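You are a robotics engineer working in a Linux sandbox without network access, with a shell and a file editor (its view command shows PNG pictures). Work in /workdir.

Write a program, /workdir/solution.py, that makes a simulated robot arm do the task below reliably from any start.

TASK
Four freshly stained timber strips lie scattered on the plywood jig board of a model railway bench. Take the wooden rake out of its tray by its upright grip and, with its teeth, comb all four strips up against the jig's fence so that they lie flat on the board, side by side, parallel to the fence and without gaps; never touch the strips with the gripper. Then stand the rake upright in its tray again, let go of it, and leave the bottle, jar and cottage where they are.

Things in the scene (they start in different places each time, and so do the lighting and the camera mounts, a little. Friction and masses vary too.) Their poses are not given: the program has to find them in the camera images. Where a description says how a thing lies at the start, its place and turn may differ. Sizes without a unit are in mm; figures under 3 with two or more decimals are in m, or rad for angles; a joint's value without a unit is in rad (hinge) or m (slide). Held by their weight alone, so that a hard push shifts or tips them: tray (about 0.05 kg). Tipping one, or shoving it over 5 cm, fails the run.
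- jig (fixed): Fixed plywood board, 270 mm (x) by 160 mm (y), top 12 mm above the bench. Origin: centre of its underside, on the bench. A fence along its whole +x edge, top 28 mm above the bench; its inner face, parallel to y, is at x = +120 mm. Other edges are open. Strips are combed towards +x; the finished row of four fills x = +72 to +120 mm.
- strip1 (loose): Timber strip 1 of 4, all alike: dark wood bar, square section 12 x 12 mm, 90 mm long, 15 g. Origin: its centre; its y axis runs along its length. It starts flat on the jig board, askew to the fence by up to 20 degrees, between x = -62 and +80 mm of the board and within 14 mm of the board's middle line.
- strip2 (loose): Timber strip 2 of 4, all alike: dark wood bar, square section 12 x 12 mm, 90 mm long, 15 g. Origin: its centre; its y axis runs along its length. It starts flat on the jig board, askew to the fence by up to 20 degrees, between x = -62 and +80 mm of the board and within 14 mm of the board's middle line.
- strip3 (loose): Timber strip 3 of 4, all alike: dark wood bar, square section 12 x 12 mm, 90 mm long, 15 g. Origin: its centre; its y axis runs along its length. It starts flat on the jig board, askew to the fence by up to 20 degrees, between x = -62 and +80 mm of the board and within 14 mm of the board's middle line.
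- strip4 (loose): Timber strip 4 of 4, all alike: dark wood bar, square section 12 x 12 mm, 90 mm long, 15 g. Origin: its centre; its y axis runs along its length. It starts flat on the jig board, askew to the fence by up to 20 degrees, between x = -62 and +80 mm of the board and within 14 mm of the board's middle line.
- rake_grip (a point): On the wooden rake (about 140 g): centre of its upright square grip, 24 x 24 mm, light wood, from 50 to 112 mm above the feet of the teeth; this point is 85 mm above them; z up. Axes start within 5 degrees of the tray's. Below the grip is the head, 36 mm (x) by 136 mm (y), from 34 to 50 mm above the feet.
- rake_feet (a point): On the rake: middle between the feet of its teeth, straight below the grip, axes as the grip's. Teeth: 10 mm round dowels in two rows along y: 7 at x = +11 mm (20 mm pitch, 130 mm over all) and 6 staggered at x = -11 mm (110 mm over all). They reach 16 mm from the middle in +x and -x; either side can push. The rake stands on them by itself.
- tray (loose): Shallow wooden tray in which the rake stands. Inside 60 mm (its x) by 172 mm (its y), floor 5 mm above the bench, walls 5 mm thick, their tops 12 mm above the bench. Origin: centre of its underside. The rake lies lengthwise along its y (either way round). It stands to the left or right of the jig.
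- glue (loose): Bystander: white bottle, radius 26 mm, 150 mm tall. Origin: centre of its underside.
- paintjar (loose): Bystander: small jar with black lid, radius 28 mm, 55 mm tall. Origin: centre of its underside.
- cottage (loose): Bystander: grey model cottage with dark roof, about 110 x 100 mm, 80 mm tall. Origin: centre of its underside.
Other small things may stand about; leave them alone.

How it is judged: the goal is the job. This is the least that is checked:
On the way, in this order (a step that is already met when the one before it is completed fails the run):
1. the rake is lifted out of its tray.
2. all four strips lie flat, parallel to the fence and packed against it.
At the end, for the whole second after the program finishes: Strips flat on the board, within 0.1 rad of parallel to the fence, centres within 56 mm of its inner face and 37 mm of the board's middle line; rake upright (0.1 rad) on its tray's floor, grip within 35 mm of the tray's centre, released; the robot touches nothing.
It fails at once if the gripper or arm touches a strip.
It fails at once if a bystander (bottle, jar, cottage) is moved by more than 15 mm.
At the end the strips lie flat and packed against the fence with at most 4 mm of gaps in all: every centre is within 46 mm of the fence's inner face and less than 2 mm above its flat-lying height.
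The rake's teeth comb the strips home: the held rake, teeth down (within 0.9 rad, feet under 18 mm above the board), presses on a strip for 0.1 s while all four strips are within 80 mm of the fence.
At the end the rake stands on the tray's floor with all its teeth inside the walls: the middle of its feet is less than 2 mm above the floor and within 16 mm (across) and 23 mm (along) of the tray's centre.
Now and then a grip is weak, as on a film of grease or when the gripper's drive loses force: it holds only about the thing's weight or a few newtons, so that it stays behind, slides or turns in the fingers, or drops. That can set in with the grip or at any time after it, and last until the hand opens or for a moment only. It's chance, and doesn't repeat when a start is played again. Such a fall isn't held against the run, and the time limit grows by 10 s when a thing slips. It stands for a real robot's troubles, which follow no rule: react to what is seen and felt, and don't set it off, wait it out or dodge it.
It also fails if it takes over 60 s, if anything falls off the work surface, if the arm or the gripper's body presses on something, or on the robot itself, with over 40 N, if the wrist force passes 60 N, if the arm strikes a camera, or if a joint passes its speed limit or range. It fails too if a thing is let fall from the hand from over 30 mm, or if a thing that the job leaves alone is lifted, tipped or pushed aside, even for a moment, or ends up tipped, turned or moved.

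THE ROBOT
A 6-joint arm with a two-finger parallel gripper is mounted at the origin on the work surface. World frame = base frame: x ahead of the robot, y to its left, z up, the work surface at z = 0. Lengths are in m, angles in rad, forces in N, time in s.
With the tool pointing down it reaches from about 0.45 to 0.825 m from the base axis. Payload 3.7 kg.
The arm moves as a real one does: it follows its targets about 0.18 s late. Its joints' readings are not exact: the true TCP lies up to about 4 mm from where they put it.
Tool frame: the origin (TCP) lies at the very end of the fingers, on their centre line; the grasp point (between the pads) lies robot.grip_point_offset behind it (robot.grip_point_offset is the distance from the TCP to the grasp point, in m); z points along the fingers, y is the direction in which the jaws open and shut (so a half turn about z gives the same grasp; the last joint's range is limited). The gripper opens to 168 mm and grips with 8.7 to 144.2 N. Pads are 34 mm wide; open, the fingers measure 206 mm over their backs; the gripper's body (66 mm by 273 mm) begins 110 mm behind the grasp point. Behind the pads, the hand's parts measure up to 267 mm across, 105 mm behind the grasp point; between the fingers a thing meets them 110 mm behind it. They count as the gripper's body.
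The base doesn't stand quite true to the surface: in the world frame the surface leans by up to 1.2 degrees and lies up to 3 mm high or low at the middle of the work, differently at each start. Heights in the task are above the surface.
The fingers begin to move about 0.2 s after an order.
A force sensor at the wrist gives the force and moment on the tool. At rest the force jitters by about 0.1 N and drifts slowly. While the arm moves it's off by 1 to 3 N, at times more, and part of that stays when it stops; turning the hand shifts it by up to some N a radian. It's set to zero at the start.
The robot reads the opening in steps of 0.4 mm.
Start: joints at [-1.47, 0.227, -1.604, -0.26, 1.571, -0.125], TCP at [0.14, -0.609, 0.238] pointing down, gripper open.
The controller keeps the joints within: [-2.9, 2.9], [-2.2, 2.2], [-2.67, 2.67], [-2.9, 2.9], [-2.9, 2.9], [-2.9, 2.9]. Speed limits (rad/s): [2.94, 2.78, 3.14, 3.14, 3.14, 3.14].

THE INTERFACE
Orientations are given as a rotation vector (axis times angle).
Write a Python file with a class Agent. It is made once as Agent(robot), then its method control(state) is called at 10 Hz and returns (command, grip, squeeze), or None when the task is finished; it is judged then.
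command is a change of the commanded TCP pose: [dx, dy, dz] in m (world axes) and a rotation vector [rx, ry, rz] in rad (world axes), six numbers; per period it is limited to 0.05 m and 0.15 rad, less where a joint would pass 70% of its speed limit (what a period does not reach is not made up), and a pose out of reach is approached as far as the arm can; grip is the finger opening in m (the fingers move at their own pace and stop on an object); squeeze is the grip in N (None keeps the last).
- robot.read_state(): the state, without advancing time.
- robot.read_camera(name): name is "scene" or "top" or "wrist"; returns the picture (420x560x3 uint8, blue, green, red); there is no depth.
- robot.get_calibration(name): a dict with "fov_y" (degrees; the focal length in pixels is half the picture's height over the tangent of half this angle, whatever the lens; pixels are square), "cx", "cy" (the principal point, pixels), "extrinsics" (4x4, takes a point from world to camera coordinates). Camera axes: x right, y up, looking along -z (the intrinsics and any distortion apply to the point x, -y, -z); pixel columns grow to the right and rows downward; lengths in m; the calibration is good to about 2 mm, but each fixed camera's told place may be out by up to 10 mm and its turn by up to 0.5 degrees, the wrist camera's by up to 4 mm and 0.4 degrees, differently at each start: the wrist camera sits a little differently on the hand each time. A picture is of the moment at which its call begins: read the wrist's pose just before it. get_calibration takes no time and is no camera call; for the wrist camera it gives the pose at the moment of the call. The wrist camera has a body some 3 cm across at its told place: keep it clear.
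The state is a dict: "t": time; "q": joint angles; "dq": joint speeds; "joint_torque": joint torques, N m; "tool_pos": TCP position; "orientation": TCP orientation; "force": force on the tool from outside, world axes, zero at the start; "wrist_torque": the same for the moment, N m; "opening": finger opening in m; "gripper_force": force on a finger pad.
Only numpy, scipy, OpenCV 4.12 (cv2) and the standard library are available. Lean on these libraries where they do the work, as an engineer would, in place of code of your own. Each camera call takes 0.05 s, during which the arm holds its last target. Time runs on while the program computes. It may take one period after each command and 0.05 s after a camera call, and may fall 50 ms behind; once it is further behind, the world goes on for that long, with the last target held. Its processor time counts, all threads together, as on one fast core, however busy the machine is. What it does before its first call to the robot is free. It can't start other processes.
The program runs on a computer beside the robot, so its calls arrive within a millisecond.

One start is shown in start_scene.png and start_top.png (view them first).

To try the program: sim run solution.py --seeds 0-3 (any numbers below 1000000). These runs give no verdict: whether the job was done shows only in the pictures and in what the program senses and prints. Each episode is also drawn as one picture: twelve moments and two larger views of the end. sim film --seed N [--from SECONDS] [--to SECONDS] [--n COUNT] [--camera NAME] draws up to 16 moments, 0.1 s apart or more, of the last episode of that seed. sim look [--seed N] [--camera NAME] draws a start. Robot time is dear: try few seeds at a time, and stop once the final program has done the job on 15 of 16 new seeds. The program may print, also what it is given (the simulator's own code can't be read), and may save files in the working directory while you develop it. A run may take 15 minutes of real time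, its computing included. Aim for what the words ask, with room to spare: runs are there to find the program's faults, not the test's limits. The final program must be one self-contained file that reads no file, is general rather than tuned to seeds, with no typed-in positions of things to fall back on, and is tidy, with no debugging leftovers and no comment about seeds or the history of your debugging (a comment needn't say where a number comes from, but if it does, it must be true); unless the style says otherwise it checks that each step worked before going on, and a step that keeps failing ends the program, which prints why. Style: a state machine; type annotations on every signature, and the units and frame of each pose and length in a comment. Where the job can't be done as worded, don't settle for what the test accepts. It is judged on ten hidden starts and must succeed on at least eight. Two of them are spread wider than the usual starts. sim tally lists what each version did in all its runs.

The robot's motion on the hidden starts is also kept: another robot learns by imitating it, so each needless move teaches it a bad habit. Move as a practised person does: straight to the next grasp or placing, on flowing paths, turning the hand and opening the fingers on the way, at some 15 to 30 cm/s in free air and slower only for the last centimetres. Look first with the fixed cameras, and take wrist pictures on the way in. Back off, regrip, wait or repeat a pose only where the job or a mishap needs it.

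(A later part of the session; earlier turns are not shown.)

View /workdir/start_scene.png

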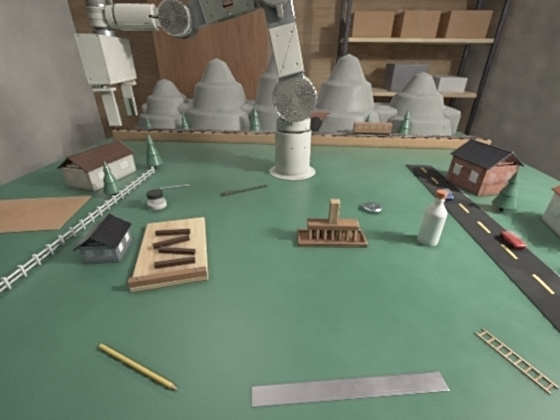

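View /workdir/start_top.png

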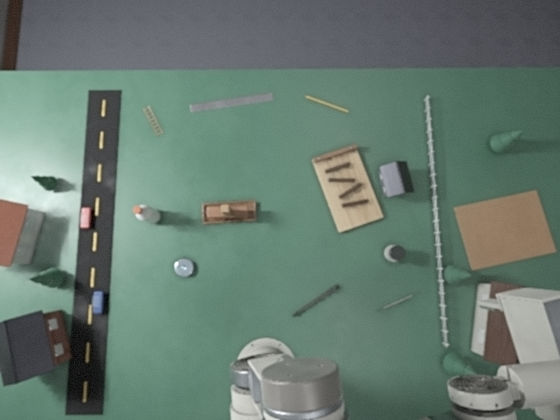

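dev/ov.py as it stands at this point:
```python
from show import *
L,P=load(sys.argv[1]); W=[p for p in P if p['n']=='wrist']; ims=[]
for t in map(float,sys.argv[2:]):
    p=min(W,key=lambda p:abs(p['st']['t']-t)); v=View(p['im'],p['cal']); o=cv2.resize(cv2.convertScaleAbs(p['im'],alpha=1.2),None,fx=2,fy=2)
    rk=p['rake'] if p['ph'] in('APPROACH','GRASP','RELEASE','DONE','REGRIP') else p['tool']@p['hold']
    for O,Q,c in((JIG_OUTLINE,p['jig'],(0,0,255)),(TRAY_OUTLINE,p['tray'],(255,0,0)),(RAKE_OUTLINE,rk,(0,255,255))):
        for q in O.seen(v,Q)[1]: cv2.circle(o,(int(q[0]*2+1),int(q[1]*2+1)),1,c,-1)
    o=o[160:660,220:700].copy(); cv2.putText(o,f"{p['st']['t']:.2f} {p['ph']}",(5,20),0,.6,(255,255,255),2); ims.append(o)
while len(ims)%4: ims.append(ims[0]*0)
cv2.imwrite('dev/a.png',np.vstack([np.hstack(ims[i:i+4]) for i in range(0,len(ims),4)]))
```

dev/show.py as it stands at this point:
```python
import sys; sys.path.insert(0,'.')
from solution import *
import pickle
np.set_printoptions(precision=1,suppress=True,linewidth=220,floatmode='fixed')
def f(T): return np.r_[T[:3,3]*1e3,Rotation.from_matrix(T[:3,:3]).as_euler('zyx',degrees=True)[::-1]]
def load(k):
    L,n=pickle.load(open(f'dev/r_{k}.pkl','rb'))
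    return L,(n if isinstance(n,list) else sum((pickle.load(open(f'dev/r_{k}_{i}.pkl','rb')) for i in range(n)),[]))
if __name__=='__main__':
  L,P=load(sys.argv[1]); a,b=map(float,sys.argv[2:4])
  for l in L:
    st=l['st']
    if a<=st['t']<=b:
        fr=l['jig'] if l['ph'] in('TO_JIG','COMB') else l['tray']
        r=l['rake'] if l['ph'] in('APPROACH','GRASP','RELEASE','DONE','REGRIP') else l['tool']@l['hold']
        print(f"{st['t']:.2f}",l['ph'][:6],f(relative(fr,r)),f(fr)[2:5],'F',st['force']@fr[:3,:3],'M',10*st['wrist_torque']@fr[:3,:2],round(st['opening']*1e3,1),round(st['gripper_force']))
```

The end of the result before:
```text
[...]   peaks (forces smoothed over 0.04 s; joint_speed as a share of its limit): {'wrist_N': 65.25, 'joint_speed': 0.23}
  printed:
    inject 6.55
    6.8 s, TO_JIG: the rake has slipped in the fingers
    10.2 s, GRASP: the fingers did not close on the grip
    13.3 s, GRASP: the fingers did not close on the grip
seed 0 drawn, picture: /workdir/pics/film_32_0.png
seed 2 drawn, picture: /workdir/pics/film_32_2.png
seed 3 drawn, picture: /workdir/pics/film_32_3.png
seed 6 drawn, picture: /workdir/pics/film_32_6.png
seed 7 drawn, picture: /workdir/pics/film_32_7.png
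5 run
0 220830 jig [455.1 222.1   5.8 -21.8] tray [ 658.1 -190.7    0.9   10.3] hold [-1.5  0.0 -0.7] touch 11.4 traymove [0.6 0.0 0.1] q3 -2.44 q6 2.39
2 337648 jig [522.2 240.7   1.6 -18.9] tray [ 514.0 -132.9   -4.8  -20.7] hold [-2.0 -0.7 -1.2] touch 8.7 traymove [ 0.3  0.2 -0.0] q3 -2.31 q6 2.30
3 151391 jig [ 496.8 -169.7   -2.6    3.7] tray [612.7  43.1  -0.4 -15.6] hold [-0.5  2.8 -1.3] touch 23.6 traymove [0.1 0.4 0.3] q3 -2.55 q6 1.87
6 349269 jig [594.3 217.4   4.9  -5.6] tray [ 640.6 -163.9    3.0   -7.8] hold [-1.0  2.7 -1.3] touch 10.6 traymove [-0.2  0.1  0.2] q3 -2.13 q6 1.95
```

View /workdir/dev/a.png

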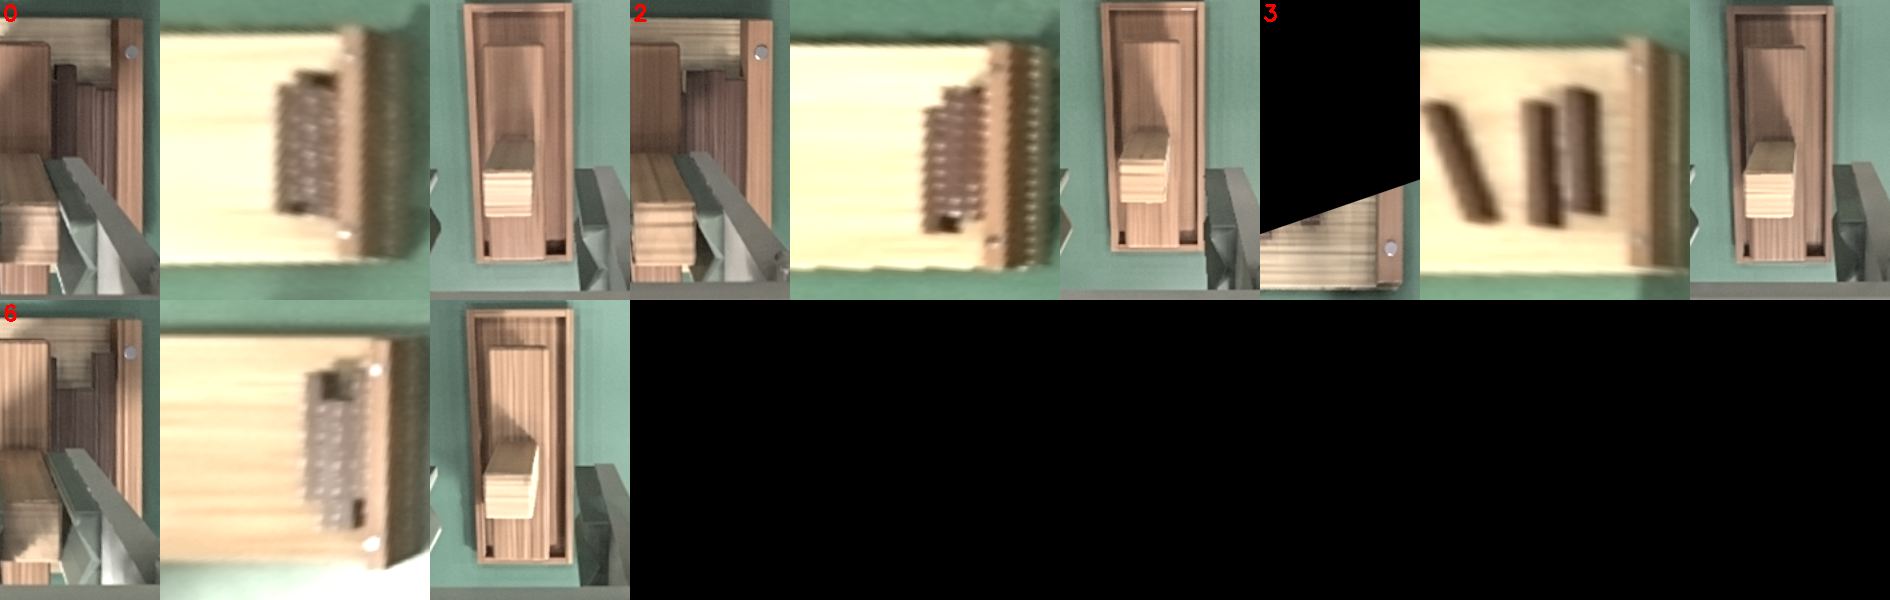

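```bash
cd /workdir; python3 dev/ov.py 151391 6.6 7.1 8.3 9.2 10 10.7 17.5 18.5; sim film --seed 7 --from 6.5 --to 14.4 --n 16 --camera wrist
```

View /workdir/dev/a.png

View /workdir/pics/film_32_7.png

```text
picture: /workdir/pics/part_1_7.png
```

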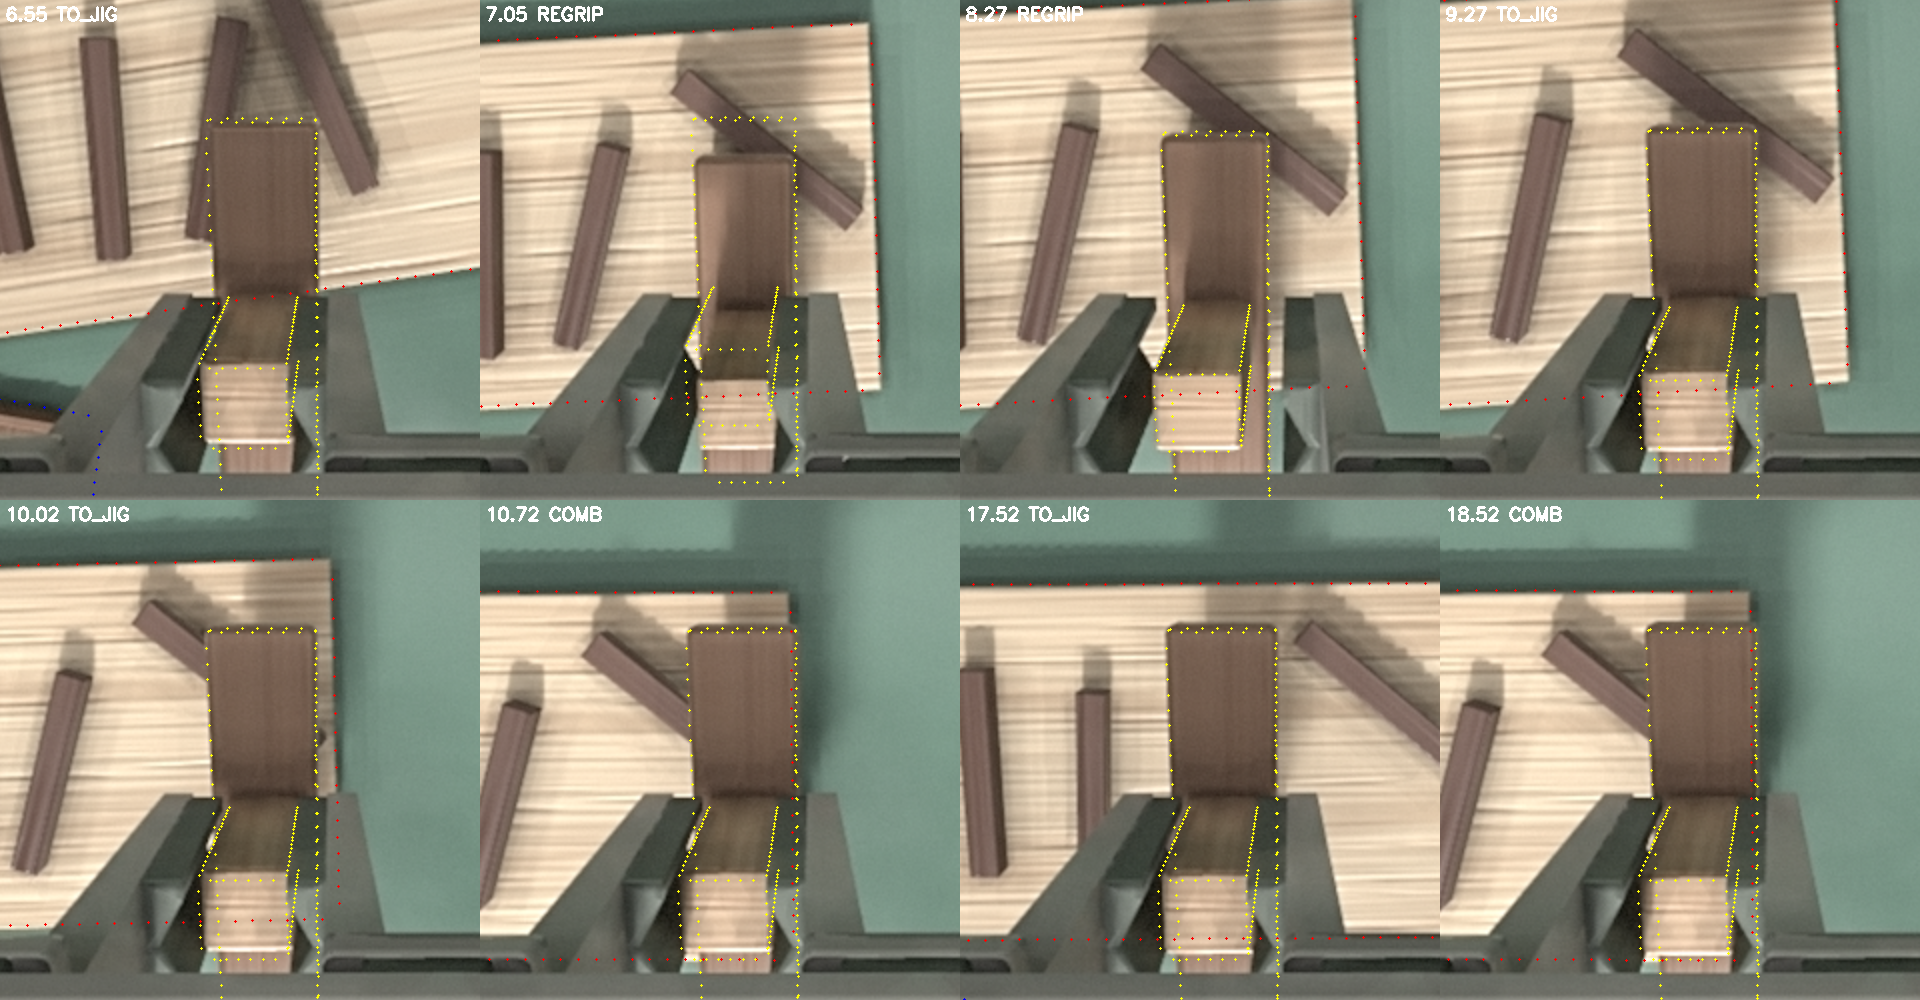

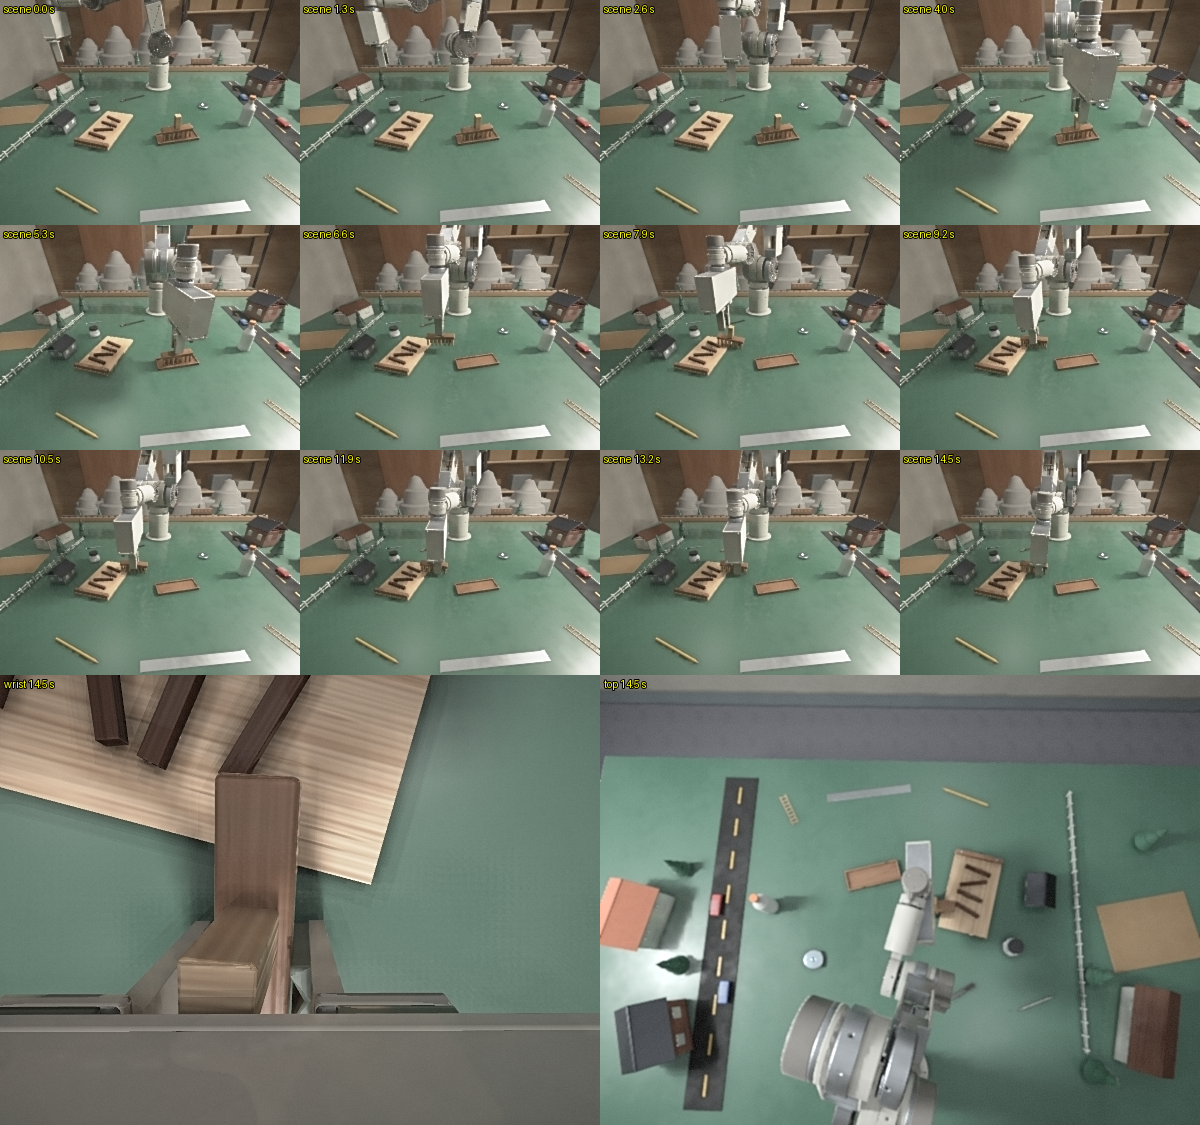

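View /workdir/pics/part_1_7.png

```bash
cd /workdir; for a in "220830 6 10.2" "349269 12.2 16" "337648 11.6 14" "151391 6.8 9"; do echo $a; python3 dev/show.py $a | cut -c1-58 | uniq -f2 | grep -v TO_; done
```

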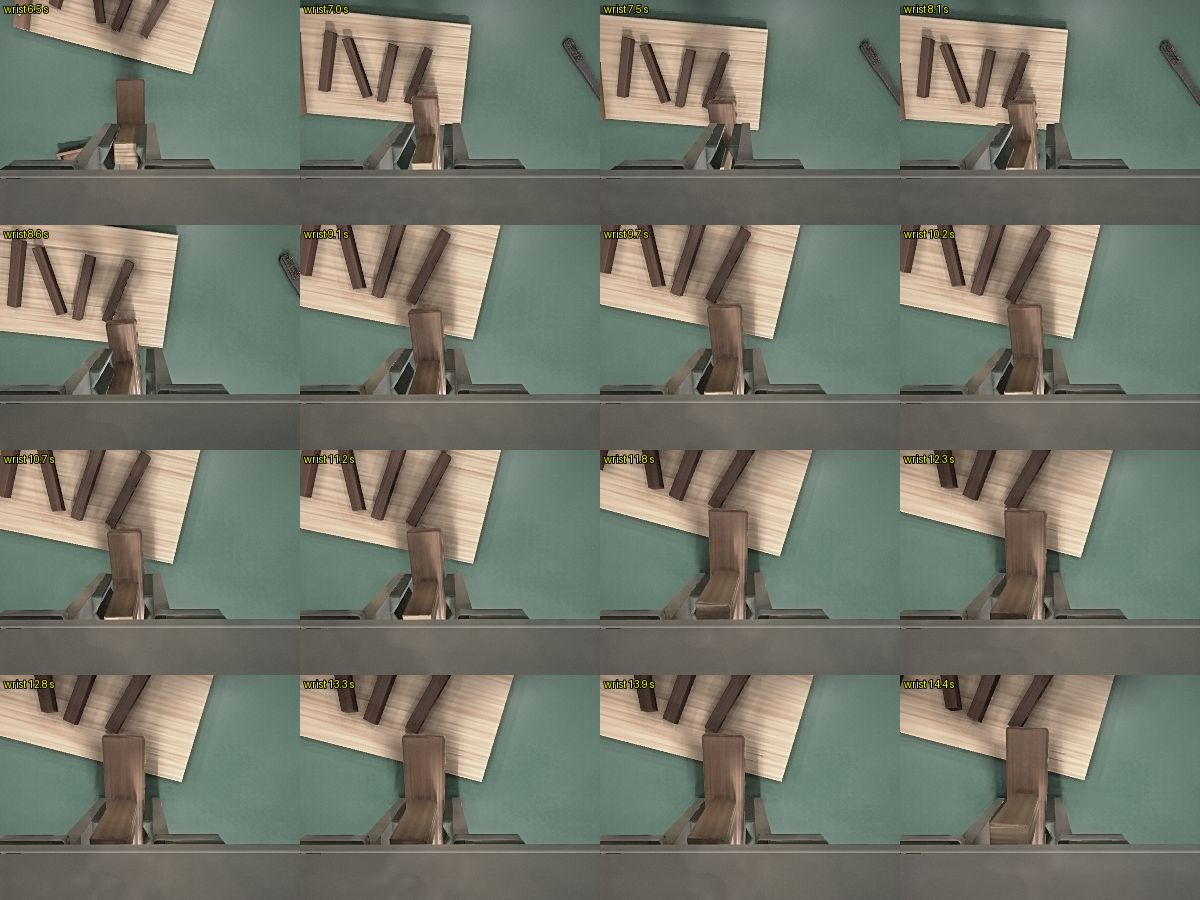

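```text
220830 6 10.2
6.02 REGRIP [-58.0 139.3  38.3  -0.0   0.3  -6.9] [0.6 0.4
6.37 REGRIP [-77.9 181.2   5.5  -0.2  -3.9  -6.4] [0.6 0.4
6.82 REGRIP [-81.2 181.7  11.5  -0.3  -3.9  -6.8] [-5.5  0
6.97 REGRIP [-81.5 182.6   8.3  -0.1  -2.6  -7.1] [-5.5  0
7.22 REGRIP [-81.7 182.3   9.1  -0.2  -2.5  -7.0] [-5.5  0
7.38 REGRIP [-81.3 182.4   9.5  -0.1  -2.8  -7.0] [-5.5  0
7.53 REGRIP [-81.3 182.3   8.4  -0.2  -2.2  -6.8] [-5.5  0
7.67 REGRIP [-81.0 182.1   8.8  -0.1  -2.2  -6.9] [-5.5  0
7.83 REGRIP [-81.1 182.2   7.7  -0.1  -1.4  -7.0] [-5.5  0
7.97 GRASP [-81.1 182.2   7.7  -0.1  -1.4  -7.0] [-5.5  0.
349269 12.2 16
12.20 REGRIP [-30.2 230.4  38.7  -0.3   0.0   1.1] [ 1.5 -
12.55 REGRIP [-26.8 179.8   3.1  -0.4   0.3  -5.0] [ 1.5 -
13.00 REGRIP [-26.7 180.0   4.7  -0.4   0.3  -5.3] [-0.2 -
13.15 REGRIP [-25.2 181.0   4.9   0.3   0.1  -3.1] [-0.2 -
13.50 REGRIP [-25.1 181.1   4.9   0.3   0.0  -3.2] [-0.2 -
13.80 REGRIP [-25.8 181.2   6.0   0.7   0.5  -3.3] [-0.2 -
13.95 REGRIP [-26.5 181.0   6.8   0.8   0.7  -3.7] [-0.2 -
14.10 GRASP [-26.5 181.0   6.8   0.8   0.7  -3.7] [-0.2 -0
337648 11.6 14
11.62 REGRIP [-66.4 308.3  39.8  -0.7  -0.7   1.6] [-5.3  
11.97 REGRIP [-45.2 254.9   3.2   3.7  -2.1  -3.0] [-5.3  
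12.47 REGRIP [-48.2 255.1   5.6   6.7  -6.1   1.7] [-5.3  
12.68 REGRIP [-48.1 255.1   5.2   6.7  -6.1   1.7] [-5.3  
12.82 REGRIP [-48.6 257.2   5.5   9.1  -5.4   2.0] [-5.3  
12.97 REGRIP [-48.7 257.1   4.6   8.9  -5.6   1.9] [-5.3  
13.12 REGRIP [-48.5 256.6   2.2   6.4  -6.3   2.0] [-5.3  
13.28 REGRIP [-48.0 258.3   2.0   7.9  -7.6   2.0] [-5.3  
13.43 GRASP [-48.0 258.3   2.0   7.9  -7.6   2.0] [-5.3  0
151391 6.8 9
6.85 REGRIP [-104.3 -183.8   34.3    0.4   -0.3   11.3] [ 
7.05 REGRIP [-140.2 -230.8    9.7    1.8   -2.8   16.3] [ 
7.55 REGRIP [-139.7 -231.3    9.9    1.4   -0.8   16.2] [ 
7.82 REGRIP [-139.8 -231.5    9.4    1.2   -0.6   16.3] [ 
7.97 REGRIP [-139.8 -231.8    9.7    1.1   -0.6   16.3] [ 
8.12 REGRIP [-139.9 -231.9    9.7    1.0   -0.5   16.4] [ 
8.27 REGRIP [-139.8 -232.0    8.6    0.6   -0.5   16.3] [ 
8.42 GRASP [-139.8 -232.0    8.6    0.6   -0.5   16.3] [ 0
```

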